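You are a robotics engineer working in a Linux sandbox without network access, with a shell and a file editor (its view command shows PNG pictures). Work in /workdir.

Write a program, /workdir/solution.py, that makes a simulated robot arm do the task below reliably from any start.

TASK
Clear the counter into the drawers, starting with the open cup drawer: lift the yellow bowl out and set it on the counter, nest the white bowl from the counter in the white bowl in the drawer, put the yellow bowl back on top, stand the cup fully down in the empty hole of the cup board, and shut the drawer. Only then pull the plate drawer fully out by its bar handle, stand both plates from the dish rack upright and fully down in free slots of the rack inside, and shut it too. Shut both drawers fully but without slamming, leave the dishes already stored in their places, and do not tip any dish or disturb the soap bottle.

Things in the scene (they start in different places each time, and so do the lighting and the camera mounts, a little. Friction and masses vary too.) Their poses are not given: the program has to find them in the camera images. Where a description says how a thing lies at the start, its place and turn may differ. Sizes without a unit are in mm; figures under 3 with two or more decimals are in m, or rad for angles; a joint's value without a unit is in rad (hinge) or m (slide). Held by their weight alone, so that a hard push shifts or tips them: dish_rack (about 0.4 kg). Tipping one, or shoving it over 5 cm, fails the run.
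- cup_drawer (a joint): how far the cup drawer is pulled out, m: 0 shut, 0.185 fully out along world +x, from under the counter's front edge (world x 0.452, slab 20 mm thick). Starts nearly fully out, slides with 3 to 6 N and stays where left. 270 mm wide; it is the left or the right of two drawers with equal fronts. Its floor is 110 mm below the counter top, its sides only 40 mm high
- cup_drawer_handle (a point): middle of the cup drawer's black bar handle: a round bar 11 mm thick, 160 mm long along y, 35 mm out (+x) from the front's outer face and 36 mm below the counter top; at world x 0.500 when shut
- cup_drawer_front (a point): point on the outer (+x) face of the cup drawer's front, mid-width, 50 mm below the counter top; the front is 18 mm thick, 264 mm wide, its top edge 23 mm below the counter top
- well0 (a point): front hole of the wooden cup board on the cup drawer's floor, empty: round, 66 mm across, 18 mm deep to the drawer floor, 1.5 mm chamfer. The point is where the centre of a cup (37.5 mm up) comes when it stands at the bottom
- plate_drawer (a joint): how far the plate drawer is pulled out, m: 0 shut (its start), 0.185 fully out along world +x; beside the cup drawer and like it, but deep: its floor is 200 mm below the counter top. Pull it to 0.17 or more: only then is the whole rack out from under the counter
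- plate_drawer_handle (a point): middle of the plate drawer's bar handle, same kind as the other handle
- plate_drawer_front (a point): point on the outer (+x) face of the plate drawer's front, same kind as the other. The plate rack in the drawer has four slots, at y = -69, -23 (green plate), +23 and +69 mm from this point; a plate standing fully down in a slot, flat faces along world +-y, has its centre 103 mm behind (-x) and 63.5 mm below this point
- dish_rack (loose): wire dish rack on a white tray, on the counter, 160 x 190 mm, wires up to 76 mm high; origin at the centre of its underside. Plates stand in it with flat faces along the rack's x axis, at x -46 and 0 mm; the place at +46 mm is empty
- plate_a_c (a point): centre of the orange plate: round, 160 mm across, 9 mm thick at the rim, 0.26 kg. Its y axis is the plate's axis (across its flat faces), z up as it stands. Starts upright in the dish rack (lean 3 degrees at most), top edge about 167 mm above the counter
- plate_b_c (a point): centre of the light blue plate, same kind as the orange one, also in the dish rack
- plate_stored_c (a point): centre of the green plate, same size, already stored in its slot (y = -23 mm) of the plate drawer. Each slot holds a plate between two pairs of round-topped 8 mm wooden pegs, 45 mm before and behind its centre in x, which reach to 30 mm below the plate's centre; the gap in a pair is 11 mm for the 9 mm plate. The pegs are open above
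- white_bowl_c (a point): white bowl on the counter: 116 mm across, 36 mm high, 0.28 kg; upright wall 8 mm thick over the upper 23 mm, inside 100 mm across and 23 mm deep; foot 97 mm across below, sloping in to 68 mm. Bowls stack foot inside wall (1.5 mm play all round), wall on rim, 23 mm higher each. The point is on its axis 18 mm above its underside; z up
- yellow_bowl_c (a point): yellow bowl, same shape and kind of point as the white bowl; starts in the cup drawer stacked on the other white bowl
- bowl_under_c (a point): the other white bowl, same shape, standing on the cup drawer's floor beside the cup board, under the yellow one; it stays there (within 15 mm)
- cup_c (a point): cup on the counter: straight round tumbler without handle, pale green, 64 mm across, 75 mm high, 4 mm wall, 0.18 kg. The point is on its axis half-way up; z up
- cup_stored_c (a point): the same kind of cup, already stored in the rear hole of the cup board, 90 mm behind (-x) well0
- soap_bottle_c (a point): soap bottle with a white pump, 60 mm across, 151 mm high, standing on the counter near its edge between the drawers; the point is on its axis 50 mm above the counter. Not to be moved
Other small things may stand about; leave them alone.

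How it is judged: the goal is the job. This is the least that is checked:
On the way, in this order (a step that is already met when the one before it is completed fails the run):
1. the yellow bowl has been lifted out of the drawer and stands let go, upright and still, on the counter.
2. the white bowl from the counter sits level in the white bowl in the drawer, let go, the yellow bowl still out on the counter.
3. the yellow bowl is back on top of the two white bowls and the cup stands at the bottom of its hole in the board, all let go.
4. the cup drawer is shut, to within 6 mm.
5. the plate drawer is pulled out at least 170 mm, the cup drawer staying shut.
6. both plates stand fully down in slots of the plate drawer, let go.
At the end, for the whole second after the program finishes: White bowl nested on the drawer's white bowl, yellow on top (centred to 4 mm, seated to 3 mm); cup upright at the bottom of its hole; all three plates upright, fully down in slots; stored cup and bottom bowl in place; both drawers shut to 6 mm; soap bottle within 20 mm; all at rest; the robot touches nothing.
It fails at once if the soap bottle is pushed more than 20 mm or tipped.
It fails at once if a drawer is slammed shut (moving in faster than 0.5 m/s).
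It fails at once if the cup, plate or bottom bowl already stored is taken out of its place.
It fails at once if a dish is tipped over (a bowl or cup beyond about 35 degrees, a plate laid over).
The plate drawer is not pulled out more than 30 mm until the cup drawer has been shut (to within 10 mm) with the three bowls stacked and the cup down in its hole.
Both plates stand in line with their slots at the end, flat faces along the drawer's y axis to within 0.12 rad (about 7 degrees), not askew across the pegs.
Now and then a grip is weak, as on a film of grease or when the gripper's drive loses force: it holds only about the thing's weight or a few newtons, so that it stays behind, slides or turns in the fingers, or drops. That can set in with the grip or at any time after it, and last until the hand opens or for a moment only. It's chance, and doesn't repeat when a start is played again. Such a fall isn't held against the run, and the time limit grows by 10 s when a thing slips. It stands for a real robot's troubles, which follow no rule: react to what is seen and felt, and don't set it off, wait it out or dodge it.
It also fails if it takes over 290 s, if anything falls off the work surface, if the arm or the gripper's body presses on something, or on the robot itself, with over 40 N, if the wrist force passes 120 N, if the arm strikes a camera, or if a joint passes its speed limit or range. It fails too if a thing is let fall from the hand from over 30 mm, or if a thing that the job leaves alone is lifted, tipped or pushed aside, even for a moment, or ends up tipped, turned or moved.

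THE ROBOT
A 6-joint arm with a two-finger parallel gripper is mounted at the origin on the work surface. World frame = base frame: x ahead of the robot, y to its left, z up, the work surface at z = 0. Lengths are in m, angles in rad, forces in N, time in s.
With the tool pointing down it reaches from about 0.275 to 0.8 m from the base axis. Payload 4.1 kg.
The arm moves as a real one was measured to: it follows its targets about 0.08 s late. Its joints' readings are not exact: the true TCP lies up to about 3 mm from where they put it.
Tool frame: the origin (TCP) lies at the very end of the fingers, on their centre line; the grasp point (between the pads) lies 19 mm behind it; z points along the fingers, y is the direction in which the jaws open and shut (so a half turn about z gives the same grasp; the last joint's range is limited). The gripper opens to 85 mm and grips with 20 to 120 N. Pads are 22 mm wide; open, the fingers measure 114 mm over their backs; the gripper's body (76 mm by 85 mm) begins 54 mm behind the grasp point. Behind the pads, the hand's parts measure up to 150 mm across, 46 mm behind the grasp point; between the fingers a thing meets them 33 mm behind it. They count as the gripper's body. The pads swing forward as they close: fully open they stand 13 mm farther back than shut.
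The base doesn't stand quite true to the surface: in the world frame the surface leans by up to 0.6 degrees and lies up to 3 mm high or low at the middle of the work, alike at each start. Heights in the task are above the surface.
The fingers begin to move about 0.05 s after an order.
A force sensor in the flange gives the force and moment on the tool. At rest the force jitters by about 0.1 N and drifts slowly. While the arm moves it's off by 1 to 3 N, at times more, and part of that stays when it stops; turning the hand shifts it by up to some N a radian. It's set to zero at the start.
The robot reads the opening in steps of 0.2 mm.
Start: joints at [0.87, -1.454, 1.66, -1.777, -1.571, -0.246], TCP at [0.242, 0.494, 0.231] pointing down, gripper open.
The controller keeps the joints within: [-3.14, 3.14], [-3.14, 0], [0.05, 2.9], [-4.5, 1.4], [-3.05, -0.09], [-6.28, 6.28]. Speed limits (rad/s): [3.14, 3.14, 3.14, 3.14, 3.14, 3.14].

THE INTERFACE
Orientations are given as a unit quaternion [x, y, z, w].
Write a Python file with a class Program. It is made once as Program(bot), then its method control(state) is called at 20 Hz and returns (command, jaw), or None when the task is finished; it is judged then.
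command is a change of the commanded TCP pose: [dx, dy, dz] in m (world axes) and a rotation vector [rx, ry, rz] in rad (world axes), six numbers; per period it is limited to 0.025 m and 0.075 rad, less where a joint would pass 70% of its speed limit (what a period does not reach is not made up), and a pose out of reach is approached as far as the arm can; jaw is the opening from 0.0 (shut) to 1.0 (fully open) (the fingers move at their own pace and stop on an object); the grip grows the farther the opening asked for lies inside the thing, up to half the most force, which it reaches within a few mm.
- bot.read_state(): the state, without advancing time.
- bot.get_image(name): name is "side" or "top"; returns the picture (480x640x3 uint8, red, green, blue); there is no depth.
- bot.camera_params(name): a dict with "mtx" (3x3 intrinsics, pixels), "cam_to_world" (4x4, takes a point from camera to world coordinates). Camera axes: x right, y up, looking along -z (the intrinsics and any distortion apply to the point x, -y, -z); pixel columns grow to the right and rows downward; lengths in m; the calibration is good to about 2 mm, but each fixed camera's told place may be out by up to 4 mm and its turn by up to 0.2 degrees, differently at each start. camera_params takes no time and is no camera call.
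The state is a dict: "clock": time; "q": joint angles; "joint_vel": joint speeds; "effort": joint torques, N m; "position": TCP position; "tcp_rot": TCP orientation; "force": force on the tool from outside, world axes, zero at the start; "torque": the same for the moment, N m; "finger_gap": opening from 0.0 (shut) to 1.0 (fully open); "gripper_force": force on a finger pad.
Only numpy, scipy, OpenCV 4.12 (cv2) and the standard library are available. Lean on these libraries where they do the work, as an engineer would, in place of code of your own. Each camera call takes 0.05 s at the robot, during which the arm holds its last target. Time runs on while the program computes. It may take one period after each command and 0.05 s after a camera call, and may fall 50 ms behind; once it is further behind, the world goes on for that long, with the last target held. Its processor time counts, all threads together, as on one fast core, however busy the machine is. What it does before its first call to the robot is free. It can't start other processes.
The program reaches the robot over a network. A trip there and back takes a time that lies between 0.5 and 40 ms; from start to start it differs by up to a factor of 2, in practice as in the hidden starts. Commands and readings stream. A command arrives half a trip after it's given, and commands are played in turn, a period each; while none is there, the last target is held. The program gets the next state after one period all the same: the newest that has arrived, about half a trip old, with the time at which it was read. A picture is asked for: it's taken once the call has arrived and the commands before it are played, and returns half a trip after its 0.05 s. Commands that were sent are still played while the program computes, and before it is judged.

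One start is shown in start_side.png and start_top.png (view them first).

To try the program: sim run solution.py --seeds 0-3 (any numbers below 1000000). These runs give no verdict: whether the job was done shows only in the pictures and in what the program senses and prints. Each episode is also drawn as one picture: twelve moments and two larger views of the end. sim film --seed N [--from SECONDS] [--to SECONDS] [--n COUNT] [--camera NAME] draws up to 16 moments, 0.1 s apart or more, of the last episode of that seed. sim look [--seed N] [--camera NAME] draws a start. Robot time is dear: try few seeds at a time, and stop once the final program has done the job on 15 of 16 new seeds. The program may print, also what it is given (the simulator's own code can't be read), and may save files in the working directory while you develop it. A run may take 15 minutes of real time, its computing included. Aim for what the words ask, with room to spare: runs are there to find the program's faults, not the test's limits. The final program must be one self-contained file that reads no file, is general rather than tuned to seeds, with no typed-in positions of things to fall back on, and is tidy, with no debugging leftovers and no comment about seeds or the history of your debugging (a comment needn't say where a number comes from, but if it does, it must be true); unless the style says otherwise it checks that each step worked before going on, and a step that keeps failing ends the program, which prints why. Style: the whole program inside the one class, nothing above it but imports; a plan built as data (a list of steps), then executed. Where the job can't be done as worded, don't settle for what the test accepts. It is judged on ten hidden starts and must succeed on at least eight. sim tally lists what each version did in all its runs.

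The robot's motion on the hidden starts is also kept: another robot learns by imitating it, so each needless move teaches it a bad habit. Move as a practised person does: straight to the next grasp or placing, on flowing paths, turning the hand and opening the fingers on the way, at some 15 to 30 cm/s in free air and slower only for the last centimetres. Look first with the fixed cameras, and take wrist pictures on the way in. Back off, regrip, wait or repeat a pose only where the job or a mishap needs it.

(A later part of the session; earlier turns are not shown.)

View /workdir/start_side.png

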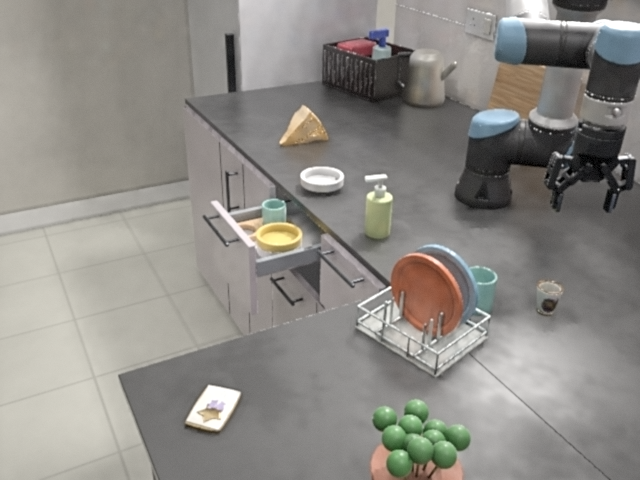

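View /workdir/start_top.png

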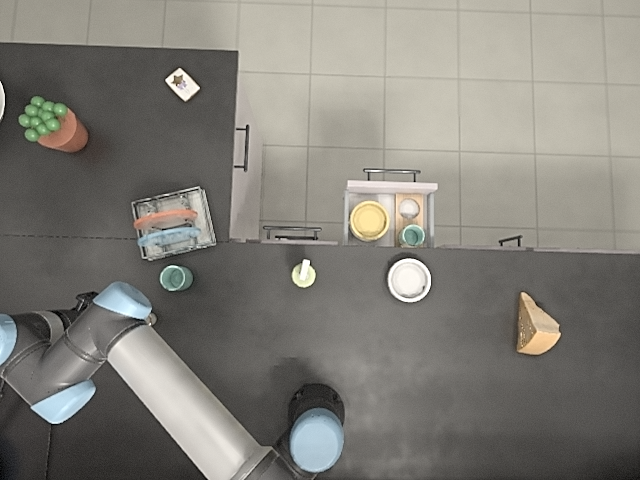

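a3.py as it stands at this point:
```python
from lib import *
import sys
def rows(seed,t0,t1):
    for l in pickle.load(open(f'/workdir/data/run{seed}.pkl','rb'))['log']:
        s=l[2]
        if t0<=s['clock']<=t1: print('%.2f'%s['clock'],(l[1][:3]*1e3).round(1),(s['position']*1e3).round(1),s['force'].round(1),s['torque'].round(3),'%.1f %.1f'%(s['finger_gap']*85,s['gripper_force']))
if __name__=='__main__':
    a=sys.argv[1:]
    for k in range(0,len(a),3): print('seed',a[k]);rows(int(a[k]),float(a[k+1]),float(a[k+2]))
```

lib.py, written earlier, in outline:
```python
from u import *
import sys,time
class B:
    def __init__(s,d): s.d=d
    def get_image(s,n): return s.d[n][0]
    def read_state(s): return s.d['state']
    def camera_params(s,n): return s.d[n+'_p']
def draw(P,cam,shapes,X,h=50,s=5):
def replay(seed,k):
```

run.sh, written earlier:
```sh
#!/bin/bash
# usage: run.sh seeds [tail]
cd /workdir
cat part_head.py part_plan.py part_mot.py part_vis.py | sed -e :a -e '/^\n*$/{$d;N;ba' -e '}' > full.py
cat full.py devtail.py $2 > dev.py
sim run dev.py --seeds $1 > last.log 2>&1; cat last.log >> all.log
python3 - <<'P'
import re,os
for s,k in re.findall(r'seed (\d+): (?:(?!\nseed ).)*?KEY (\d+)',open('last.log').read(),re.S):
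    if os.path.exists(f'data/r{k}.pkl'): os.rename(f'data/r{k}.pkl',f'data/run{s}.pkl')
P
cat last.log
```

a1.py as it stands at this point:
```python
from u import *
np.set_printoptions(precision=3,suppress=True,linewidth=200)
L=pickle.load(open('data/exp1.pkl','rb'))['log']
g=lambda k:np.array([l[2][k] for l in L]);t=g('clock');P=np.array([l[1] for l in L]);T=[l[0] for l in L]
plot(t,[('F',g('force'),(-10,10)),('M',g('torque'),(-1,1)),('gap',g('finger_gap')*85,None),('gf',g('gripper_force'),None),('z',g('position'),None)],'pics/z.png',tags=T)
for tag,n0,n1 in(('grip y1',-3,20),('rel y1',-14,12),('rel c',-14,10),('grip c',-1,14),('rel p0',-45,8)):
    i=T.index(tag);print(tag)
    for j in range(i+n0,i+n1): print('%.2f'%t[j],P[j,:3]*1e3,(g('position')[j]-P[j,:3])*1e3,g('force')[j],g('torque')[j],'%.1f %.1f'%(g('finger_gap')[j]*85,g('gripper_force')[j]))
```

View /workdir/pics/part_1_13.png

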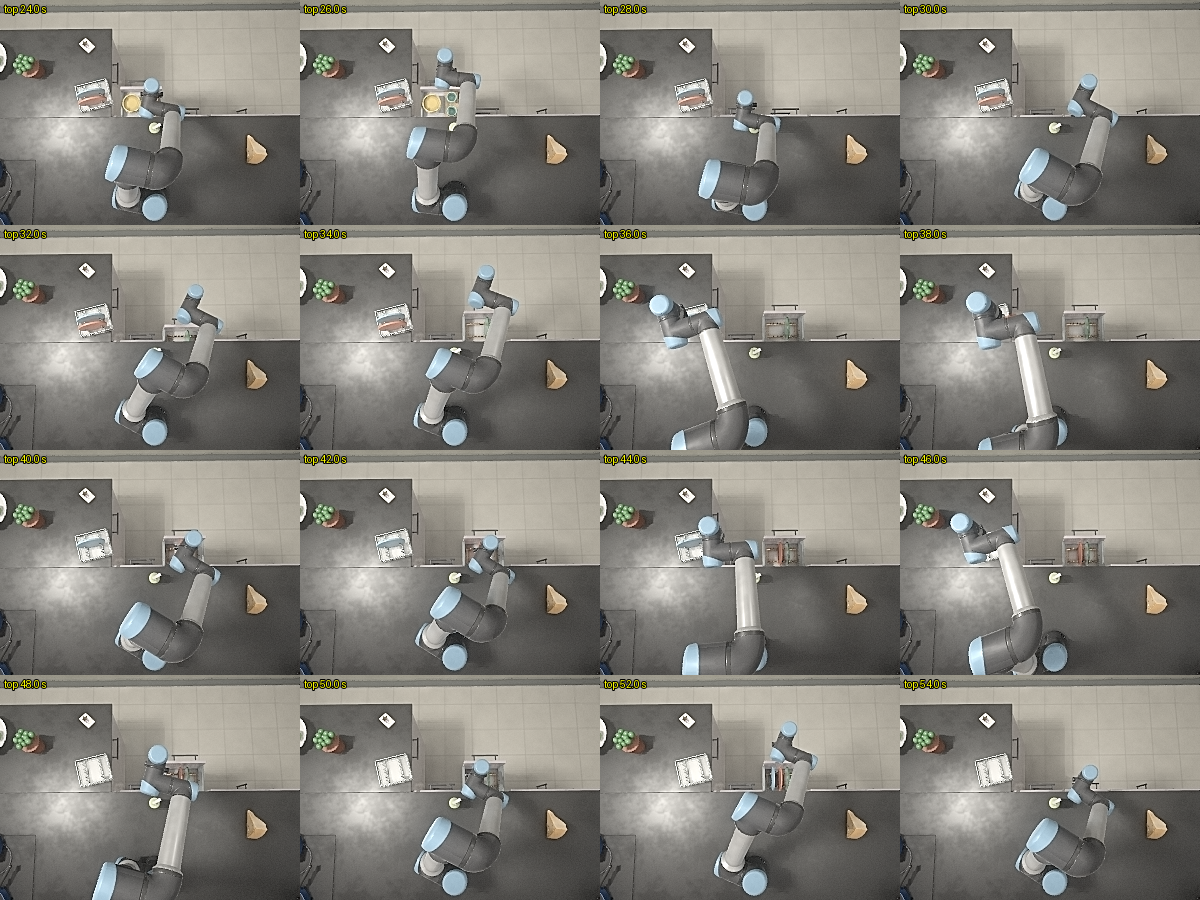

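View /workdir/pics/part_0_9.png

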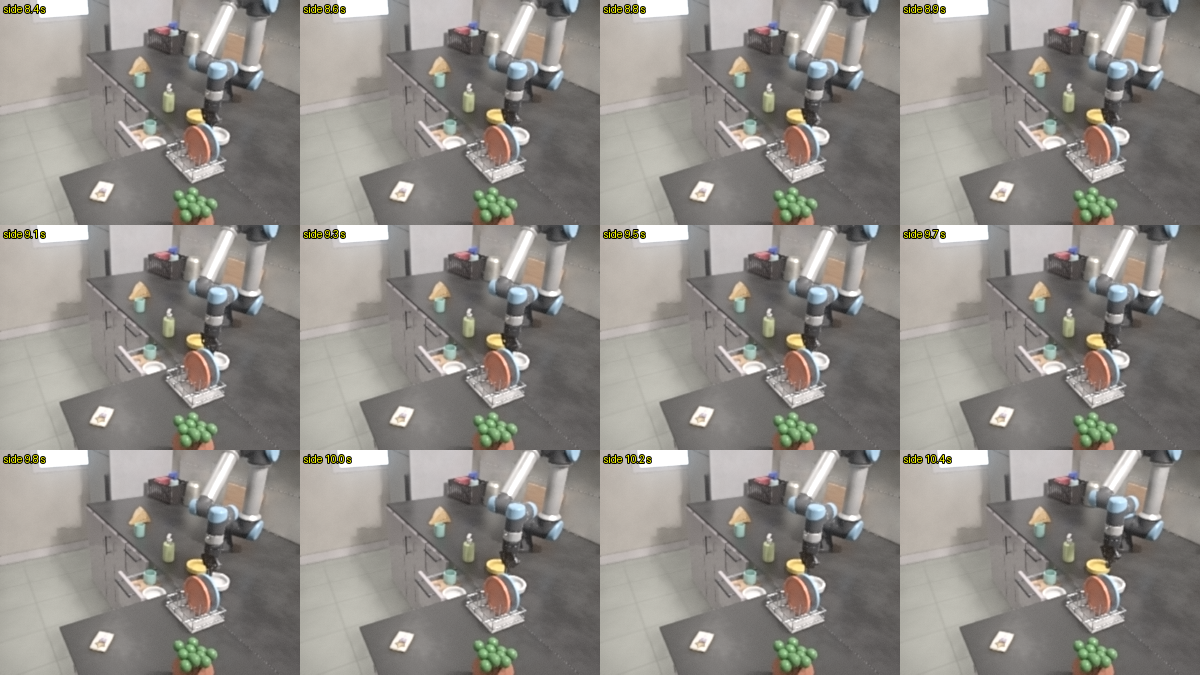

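```bash
cd /workdir; cat > inj.py <<'E'

Dev = Program
class Program(Dev):
    # (dish, nth carry of it, phase, trigger, periods open, extra gap)
    SC = {
     '3289095': [('yellow',0,'up',.025,4,.008),('white',0,'near',.035,4,.008),('cup',0,'near',.004,4,.008),('orange',0,'up',.03,4,.008),('blue',0,'down',.065,4,.008)],   # 0
     '3139363': [('yellow',0,'out',.05,4,.008),('white',0,'out',.06,4,.008),('cup',0,'out',.05,4,.008),('orange',0,'up',.07,4,.008)],  # 1
     '3236206': [('white',0,'out',.10,1,.0015),('yellow',1,'near',.02,4,.008),('cup',0,'out',.2,2,.0006),('orange',0,'out',.1,2,.0006),('blue',0,'down',.11,4,.008)],  # 2
     '3368863': [('white',0,'down',.03,4,.008),('cup',0,'near',.05,4,.008),('plate drawer',0,'pull',.06,40,.03),('orange',0,'down',.03,4,.008)],  # 3
    }
    def __init__(s,bot):
        super().__init__(bot);s.todo=list(s.SC.get(s.key,[]));s.n=Counter();s.cur=None;s.open=0
    def carry(s,name,hover):
        s.cur=(name,s.n[name],s.pose.copy(),hover);s.n[name]+=1
        yield from super().carry(name,hover)
    def slide(s,end,d):
        if d>0: s.cur=('plate drawer',s.n['pd'],s.pose.copy(),None);s.n['pd']+=1
        return (yield from super().slide(end,d))
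    def control(s,state):
        r=super().control(state)
        if r is None: return r
        if s.cur and not s.open and s.pose[5]==0:
            name,n,a,b=s.cur;p=s.position
            for e in s.todo:
                if e[:2]!=(name,n) or (e[2]!='pull' and s.held!=name): continue
                hit={'up':lambda:p[2]-a[2]>e[3],'out':lambda:np.linalg.norm((p-a[:3])[:2])>e[3],'near':lambda:np.linalg.norm((p-b[:3])[:2])<e[3],
                     'down':lambda:np.linalg.norm((p-b[:3])[:2])<.004 and p[2]-b[2]+.02<e[3],'pull':lambda:p[0]-a[0]>e[3]}[e[2]]()
                if hit: s.todo.remove(e);s.open=e[4];s.j=min((s.gap+e[5])/.085,1);print('%.2f INJECT'%state['clock'],e,p);break
        if s.open: s.open-=1;return r[0],s.j
        return r
E
time ./run.sh 0-3 inj.py | grep -v -E 'stored|stack|handeye|grip [a-z ]* 0.0[0-9]* [56]'
```

```text
seed 0: stopped at 69.45 s: the force at the wrist passed 120 N (69.45 s, 0.33 s of it while the program computed)
  peaks (forces smoothed over 0.04 s; joint_speed as a share of its limit): {'wrist_N': 127.05, 'joint_speed': 0.41}
  printed:
    KEY 3289095
    4.87 INJECT ('yellow', 0, 'up', 0.025, 4, 0.008) [ 0.5344 -0.1964 -0.0405]
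    5.0 s, yellow: the grip is weak.
    5.3 s, yellow: it slipped out of the hand.
    7.47 counter [ 0.4605 -0.1341] 0.0579 [[ 0.397  -0.1839  0.397  -0.1839  0.032   0.075 ]]
    7.47 drawer [ 0.5366 -0.1455] 0.5384 [ 0.5353 -0.1452 -0.087   0.    ]
    7.47 refound yellow [ 0.5366 -0.1455 -0.087   0.    ] {} None
    10.6 s, yellow: the grip is weak.
    10.7 s, yellow: it slipped out of the hand.
    12.87 counter [ 0.4605 -0.1344] 0.053 [[ 0.397  -0.1838  0.397  -0.1838  0.032   0.075 ]]
    12.87 drawer [ 0.5366 -0.1449] 0.539 [ 0.5353 -0.145  -0.087   0.    ]
    12.87 refound yellow [ 0.5366 -0.1449 -0.087   0.    ] {} None
    17.2 s, yellow: the grip is weak.
    20.77 placed yellow 0.0 [-0. -0.] [ 0.5366 -0.1983] [ 0.305  -0.1434]
    26.38 INJECT ('white', 0, 'near', 0.035, 4, 0.008) [ 0.5376 -0.1701  0.0036]
    26.8 s, white: it slipped out of the hand.
    28.98 counter [0.1998 0.3575] 0.0155 [[0.186  0.4103 0.186  0.4103 0.01   0.045 ]
     [0.198  0.4103 0.198  0.4103 0.01   0.045 ]
     [0.21   0.4103 0.21   0.4103 0.01   0.045 ]]
    28.98 drawer [ 0.5368 -0.1449] 0.589 [ 0.5361 -0.1451 -0.087   0.    ]
    28.98 refound white [ 0.5368 -0.1449 -0.087   0.    ] {} None
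    34.43 placed yellow -0.0002 [ 0.     -0.0001] [ 0.305  -0.1434] [ 0.5368 -0.1983]
    38.10 INJECT ('cup', 0, 'near', 0.004, 4, 0.008) [ 0.5792 -0.2704 -0.0122]
    38.5 s, cup: it slipped out of the hand.
    41.00 counter [ 0.4621 -0.2634] 0.08 []
    41.00 drawer [ 0.5844 -0.2708] 0.5791 [ 0.5847 -0.2716 -0.11    0.    ]
    41.00 refound cup [ 0.5844 -0.2708 -0.11    0.    ] {} None
    45.88 slide -0.0004
    50.98 slide -0.0003
    54.59 INJECT ('orange', 0, 'up', 0.03, 4, 0.008) [0.5166 0.4226 0.1765]
    54.7 s, orange: the grip is weak.
    55.0 s, orange: it slipped out of the hand.
    56.89 rack [0.4948 0.326  1.4123 0.0001] 0.0241
    56.89 slot [0.4926 0.1412 0.1102 0.1698] 0.98
    56.89 refound orange [ 0.5034  0.1424 -0.1935 -1.4606] {} None
    59.32 bump [ 0.5034  0.1425 -0.0479 -1.4607  0.      0.032 ] [10.734   3.1481 15.2674  0.6727 -1.8362 -0.2144]
    59.8 s, orange: the hand met something on the way to it.
    62.22 rack [ 0.5168  0.3129  1.6217 -0.0004] 0.0307
    62.22 slot [0.4883 0.14   0.0537 0.1451] 1.0
    62.22 refound orange [ 0.4975  0.1405 -0.1935 -1.5171] {} None
    64.56 bump [ 0.4974  0.1406 -0.0379 -1.517   0.      0.032 ] [ 6.4884  0.8052 15.6263  0.0423 -1.4141 -0.0333]
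    65.1 s, orange: the hand met something on the way to it.
    67.41 rack [ 0.5034  0.3185  1.5201 -0.0002] 0.0242
    67.41 slot [0.4815 0.14   0.0596 0.0629] 0.9362
    67.41 refound orange [ 0.4855  0.1403 -0.1935 -1.5112] {} None
seed 1: ran (36.69 s, 0.26 s of it while the program computed)
  peaks (forces smoothed over 0.04 s; joint_speed as a share of its limit): {'wrist_N': 13.01, 'joint_speed': 0.38}
  printed:
    KEY 3139363
    4.50 INJECT ('yellow', 0, 'out', 0.05, 4, 0.008) [0.4799 0.1197 0.0525]
    4.8 s, yellow: the grip is weak.
    4.9 s, yellow: it slipped out of the hand.
    6.95 counter [0.435  0.1918] 0.5929 []
    6.95 refound yellow [0.435  0.1918 0.     0.    ] {} None
    9.70 INJECT ('white', 0, 'out', 0.06, 4, 0.008) [0.3406 0.2642 0.075 ]
    10.1 s, white: it slipped out of the hand.
    12.20 counter [0.3785 0.2839] 0.4456 [[0.435  0.1918 0.435  0.1918 0.058  0.036 ]]
    12.20 refound white [0.3785 0.2839 0.048  0.    ] {'white': array([0., 0.])} None
    18.13 grip white 0.0074 70.9253
    21.00 placed white -0.0009 [ 0. -0.] [0.3647 0.2324] [0.29   0.1566]
    22.95 counter [0.2932 0.2097] 0.6672 []
    22.95 refound white [0.2932 0.2097 0.     0.    ] {} None
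    27.20 bump [ 0.5342  0.0887 -0.0181  0.      0.      0.    ] [ -3.2576   0.6145 -11.808   -0.2378   0.5916   0.2354]
    31.15 placed white -0.0002 [-0.0008  0.0006] [0.2932 0.1563] [0.5342 0.0887]
    33.00 grip yellow 0.0 0.0
    33.0 s, yellow: the fingers closed to 0 mm.
    35.25 counter [ 0.1951 -0.5252] 0.0184 [[ 0.174 -0.578  0.174 -0.578  0.01   0.045]
     [ 0.174 -0.566  0.174 -0.566  0.01   0.045]
     [ 0.174 -0.554  0.174 -0.554  0.01   0.045]
     [ 0.186 -0.578  0.186 -0.578  0.01   0.075]
     [ 0.186 -0.566  0.186 -0.566  0.01   0.06 ]
     [ 0.186 -0.554  0.186 -0.554  0.01   0.06 ]
     [ 0.186 -0.542  0.186 -0.542  0.01   0.045]
     [ 0.198 -0.578  0.198 -0.578  0.01   0.075]
     [ 0.198 -0.566  0.198 -0.566  0.01   0.075]
     [ 0.198 -0.554  0.198 -0.554  0.01   0.075]
     [ 0.198 -0.542  0.198 -0.542  0.01   0.075]
     [ 0.21  -0.578  0.21  -0.578  0.01   0.09 ]
     [ 0.21  -0.566  0.21  -0.566  0.01   0.09 ]
     [ 0.21  -0.554  0.21  -0.554  0.01   0.09 ]
     [ 0.21  -0.542  0.21  -0.542  0.01   0.09 ]
     [ 0.222 -0.578  0.222 -0.578  0.01   0.105]
     [ 0.222 -0.566  0.222 -0.566  0.01   0.105]
     [ 0.222 -0.554  0.222 -0.554  0.01   0.105]
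     [ 0.222 -0.542  0.222 -0.542  0.01   0.105]
     [ 0.234 -0.566  0.234 -0.566  0.01   0.12 ]
     [ 0.234 -0.554  0.234 -0.554  0.01   0.12 ]
     [ 0.234 -0.542  0.234 -0.542  0.01   0.105]
     [ 0.246 -0.554  0.246 -0.554  0.01   0.12 ]
     [ 0.246 -0.542  0.246 -0.542  0.01   0.12 ]]
    35.25 drawer [ 0.4653 -0.4102] 0.0118 [ 0.5325  0.1426 -0.064   0.    ]
    Stopped: the upright yellow bowl cannot be found.
seed 2: ran (60.73 s, 0.33 s of it while the program computed)
  peaks (forces smoothed over 0.04 s; joint_speed as a share of its limit): {'wrist_N': 26.68, 'joint_speed': 0.43}
  printed:
    KEY 3236206
    7.32 placed yellow 0.0 [-0.     -0.0001] [ 0.5349 -0.1981] [ 0.335  -0.1584]
    9.3 s, white: the grip is weak.
    10.98 INJECT ('white', 0, 'out', 0.1, 1, 0.0015) [ 0.4497 -0.2634  0.055 ]
    13.03 placed white -0.0003 [-0.0001 -0.    ] [ 0.364  -0.3283] [ 0.5352 -0.1986]
    16.35 INJECT ('yellow', 1, 'near', 0.02, 4, 0.008) [ 0.5185 -0.1951  0.0334]
    16.8 s, yellow: it slipped out of the hand.
    18.90 counter [ 0.4536 -0.135 ] 0.0181 []
    18.90 drawer [ 0.5351 -0.1452] 0.5399 [ 0.5369 -0.1452 -0.064   0.    ]
    18.90 refound yellow [ 0.5351 -0.1452 -0.064   0.    ] {} None
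    24.40 INJECT ('cup', 0, 'out', 0.2, 2, 0.0006) [0.4532 0.1593 0.1148]
    28.25 placed cup -0.0002 [-0.  0.] [0.394  0.3552] [ 0.5832 -0.271 ]
    31.80 slide -0.0004
    36.90 slide -0.0003
    41.22 INJECT ('orange', 0, 'out', 0.1, 2, 0.0006) [0.569  0.3025 0.2276]
    44.72 placed orange -0.0 [-0.0003  0.0023] [0.5296 0.3977] [0.547  0.1022]
    50.18 INJECT ('blue', 0, 'down', 0.11, 4, 0.008) [0.5462 0.153  0.0367]
    50.6 s, blue: it slipped out of the hand.
    53.08 rack [ 0.4582  0.3444 -1.5657  0.0001] 0.0252
    53.08 slot [ 0.5442  0.1536 -1.5629  0.0035] 0.9111
    53.08 refound blue [ 0.5442  0.1533 -0.1935 -3.1337] {} None
    58.47 slide -0.0009
    Done.
seed 3: ran (75.25 s, 0.33 s of it while the program computed)
  peaks (forces smoothed over 0.04 s; joint_speed as a share of its limit): {'wrist_N': 29.83, 'joint_speed': 0.39}
  printed:
    KEY 3368863
    6.62 placed yellow 0.0001 [ 0.0001 -0.0001] [0.537  0.0804] [0.35   0.1416]
    12.28 INJECT ('white', 0, 'down', 0.03, 4, 0.008) [ 0.5379  0.0804 -0.0398]
    13.28 stall 0.0133 [ 0.0084 -0.0361] [-0.5572  0.3879  6.5794] [-0.0001 -0.0002]
    14.38 stall 0.0132 [ 0.0062 -0.0335] [-0.1412  0.4258  6.8228] [-0.0009  0.0001]
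    15.53 stall 0.0132 [ 0.0197 -0.0425] [-0.3669  0.6225  6.8495] [-0.0017  0.0005]
    16.68 stall 0.0132 [-0.0117 -0.0379] [0.3648 0.4482 6.7059] [-0.0029  0.0007]
    17.83 stall 0.0132 [-0.0004 -0.0413] [0.0912 0.6    6.8047] [-0.0027  0.0011]
    18.98 stall 0.0132 [-0.009  -0.0268] [0.3283 0.198  7.0511] [-0.003   0.0015]
    19.88 placed white 0.0132 [-0.0023  0.0019] [ 0.329  -0.3266] [0.5381 0.0807]
    19.9 s, white: it came to rest +13 mm from its depth.
    22.58 counter [0.2069 0.4546] 0.0761 [[0.222  0.4624 0.222  0.4624 0.01   0.075 ]
     [0.246  0.4864 0.246  0.4864 0.01   0.06  ]
     [0.258  0.4744 0.258  0.4744 0.01   0.09  ]]
    22.58 drawer [0.537  0.1361] 0.634 [ 0.5381  0.1341 -0.087   0.    ]
    22.58 refound white [ 0.537   0.1361 -0.087   0.    ] {} None
    28.03 placed yellow -0.0003 [-0.0002 -0.    ] [0.3501 0.1415] [0.537  0.0827]
    32.60 INJECT ('cup', 0, 'near', 0.05, 4, 0.008) [0.5519 0.0473 0.0372]
    33.0 s, cup: it slipped out of the hand.
    36.00 counter [0.4589 0.0245] 0.0699 [[0.4043 0.0094 0.4043 0.0094 0.03   0.11  ]
     [0.4043 0.0094 0.4043 0.0094 0.042  0.151 ]]
    36.00 drawer [0.5761 0.0126] 0.6681 [ 0.5766  0.0114 -0.11    0.    ]
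    36.00 refound cup [ 0.5761  0.0126 -0.11    0.    ] {} None
    41.33 slide -0.0008
    44.88 INJECT ('plate drawer', 0, 'pull', 0.06, 40, 0.03) [ 0.5573 -0.2088 -0.0477]
    46.98 slide -0.009
    47.0 s, plate drawer: its end stop was not felt where it should be.
    49.68 refound plate drawer None {} [ 0.6858 -0.2089]
    57.38 INJECT ('orange', 0, 'down', 0.03, 4, 0.008) [ 0.5476 -0.1837 -0.0103]
    57.8 s, orange: it slipped out of the hand.
    60.03 rack [ 0.4746  0.2436 -1.4824  0.0005] 0.0265
    60.03 slot [ 0.5361 -0.1854  1.5557  0.0011] 0.7609
    60.03 refound orange [ 0.5361 -0.1854 -0.1935 -0.0151] {} None
    69.38 placed blue 0.002 [ 0. -0.] [0.5168 0.3459] [ 0.5478 -0.138 ]
    72.98 slide -0.0004
    Done.
seed 0 drawn, picture: /workdir/pics/film_55_0.png
seed 1 drawn, picture: /workdir/pics/film_55_1.png
seed 2 drawn, picture: /workdir/pics/film_55_2.png
seed 3 drawn, picture: /workdir/pics/film_55_3.png
4 run

real	2m5.956s
user	0m0.051s
sys	0m0.017s
```

```bash
cd /workdir; python3 a3.py 0 10.1 10.8 0 16.7 17.4 0 54.4 55.4; sim film --seed 0 --from 54.4 --to 56.6 --n 12 --camera side; sim film --seed 1 --from 9.5 --to 33 --n 16 --camera side; python3 - <<'E'
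from lib import *
P=replay(0,-3);a=np.hstack([draw(P,c,[],(.5,.25,.05),100,4) for c in('top','side')])
cv2.imwrite('pics/z.png',a[...,::-1])
E
```

View /workdir/pics/z.png

```text
seed 0
10.13 [ 444.2 -205.6   79.9] [ 418.2 -194.1   87.6] [ 3.8 -2.9 -2.3] [-0.07   0.009 -0.053] 62.0 65.6
10.18 [ 456.  -211.2   75.7] [ 426.8 -198.2   85.7] [ 2.6 -2.2 -1.3] [-0.074  0.031 -0.044] 62.0 65.6
10.23 [ 467.8 -216.8   71.4] [ 437.  -203.    82.6] [ 1.9 -2.2 -1.2] [-0.095 -0.041 -0.05 ] 62.0 65.6
10.28 [ 479.5 -222.4   67. ] [ 448.2 -208.3   78.7] [ 3.2 -4.1 -2. ] [-0.13  -0.11  -0.047] 62.0 65.6
10.33 [ 491.2 -228.    62.3] [ 459.9 -213.8   74.4] [ 4.6 -4.1 -2.8] [-0.136 -0.137 -0.048] 62.0 65.6
10.38 [ 502.8 -233.5   57.4] [ 471.6 -219.4   69.9] [ 3.8 -3.8 -2.6] [-0.149 -0.139 -0.042] 62.0 65.6
10.43 [ 514.3 -238.9   52.1] [ 483.3 -224.9   65.4] [ 4.6 -3.5 -2. ] [-0.153 -0.148 -0.049] 62.0 65.6
10.48 [ 525.7 -244.3   46.7] [ 495.  -230.4   60.5] [ 4.6 -4.  -1.4] [-0.144 -0.134 -0.049] 62.0 65.6
10.53 [ 536.9 -249.7   40.9] [ 506.6 -235.8   55.5] [ 4.7 -4.3 -1.1] [-0.153 -0.146 -0.052] 62.0 65.6
10.58 [ 548.  -255.    34.7] [ 518.  -241.2   50.1] [ 3.9 -4.  -1. ] [-0.151 -0.149 -0.053] 62.0 65.6
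10.63 [ 558.5 -259.9   27.4] [ 529.4 -246.6   44.5] [ 5.4 -5.6 -1.7] [-0.166 -0.155 -0.056] 62.0 65.6
10.68 [ 567.  -264.    18.9] [ 540.6 -251.9   38.6] [ 5.2 -4.1  0.2] [-0.152 -0.181 -0.05 ] 62.0 65.6
10.73 [ 573.3 -267.     9.4] [ 551.4 -257.    31.9] [ 5.4 -5.  -1.4] [-0.202 -0.254 -0.046] 62.0 65.6
10.78 [ 577.4 -268.9   -0.5] [ 561.1 -261.5   24.2] [ 4.1 -5.5 -1. ] [-0.235 -0.346 -0.051] 62.0 65.6
seed 0
16.73 [ 582.1 -270.2  -50. ] [ 582.1 -269.6  -50.4] [ 4.4 -3.5 -2.1] [-0.154 -0.152 -0.056] 62.0 65.6
16.78 [ 582.1 -270.2  -50.5] [ 582.1 -269.6  -50.4] [ 4.3 -3.7 -2.3] [-0.145 -0.144 -0.043] 62.0 65.6
16.83 [ 582.1 -270.2  -51. ] [ 582.1 -269.6  -50.4] [ 4.3 -3.5 -2.3] [-0.141 -0.151 -0.052] 62.0 65.6
16.88 [ 582.1 -270.2  -51.5] [ 582.2 -269.7  -50.6] [ 4.8 -3.9 -1.9] [-0.156 -0.163 -0.056] 62.0 65.6
16.93 [ 582.1 -270.2  -52. ] [ 582.2 -269.6  -51.1] [ 4.8 -4.2 -2.2] [-0.165 -0.16  -0.053] 62.0 65.6
16.98 [ 582.1 -270.2  -52.5] [ 582.1 -269.6  -51.6] [ 4.7 -4.  -1.8] [-0.169 -0.151 -0.054] 62.0 65.6
17.03 [ 582.1 -270.2  -53. ] [ 582.1 -269.6  -52.1] [ 4.2 -4.  -1.4] [-0.156 -0.149 -0.046] 62.0 65.6
17.08 [ 582.1 -270.2  -53.5] [ 582.1 -269.6  -52.6] [ 4.4 -3.8 -1.2] [-0.142 -0.145 -0.05 ] 62.0 65.6
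17.13 [ 582.1 -270.2  -53.5] [ 582.2 -269.7  -53. ] [ 2.9 -3.3  5.2] [ 0.183  0.168 -0.015] 62.0 66.3
17.18 [ 582.1 -270.2  -53.5] [ 582.4 -269.8  -53.1] [ 2.  -3.   8.1] [0.36  0.309 0.006] 62.0 66.7
17.23 [ 582.1 -270.2  -53.5] [ 582.5 -269.9  -53.2] [ 1.8 -3.3  8.3] [0.338 0.361 0.013] 62.0 66.7
17.28 [ 582.1 -270.2  -53.5] [ 582.5 -269.9  -53.2] [ 2.1 -2.9  7.6] [0.295 0.308 0.009] 62.0 66.7
17.33 [ 582.1 -270.2  -53.5] [ 582.5 -269.9  -53.2] [ 2.1 -3.2  7.2] [0.284 0.284 0.   ] 62.0 66.7
17.38 [ 582.1 -270.2  -53.5] [ 582.5 -269.9  -53.2] [ 2.4 -3.3  7.3] [0.284 0.284 0.006] 62.0 66.7
seed 0
picture: /workdir/pics/part_2_0.png
picture: /workdir/pics/part_3_1.png
Traceback (most recent call last):
  File "<stdin>", line 2, in <module>
  File "/workdir/lib.py", line 12, in draw
    im=cv2.resize(cv2.getRectSubPix(cv2.convertScaleAbs(P.images[cam]),(2*h,2*h),(u+.5,v+.5)),None,fx=s,fy=s,interpolation=cv2.INTER_CUBIC)
                                                        ~~~~~~~~^^^^^
KeyError: 'side'
```

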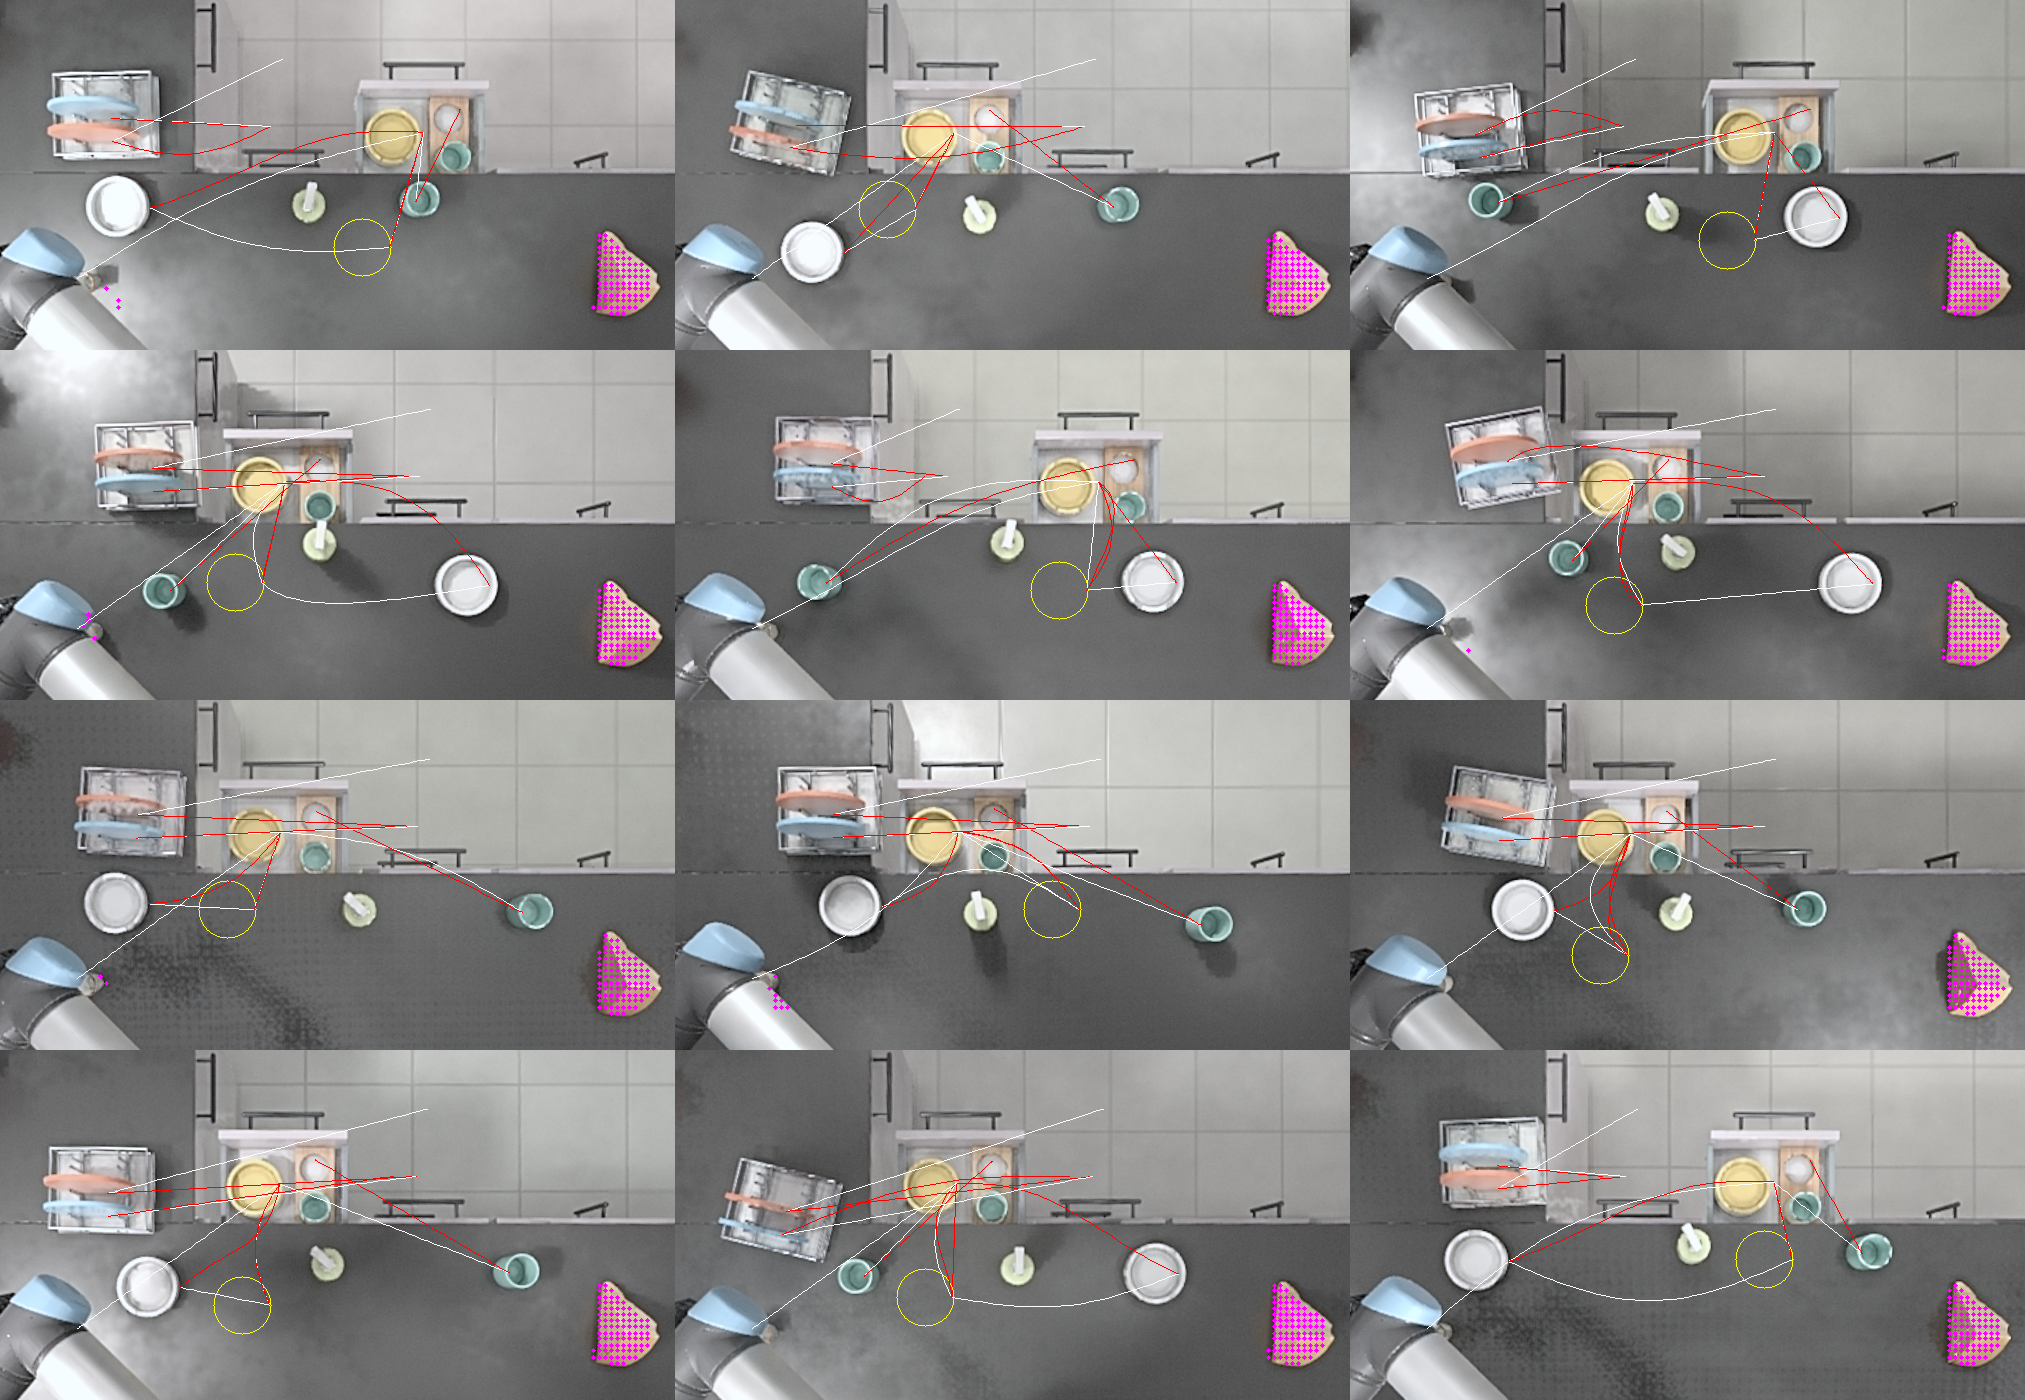

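View /workdir/pics/part_2_0.png

View /workdir/pics/part_3_1.png

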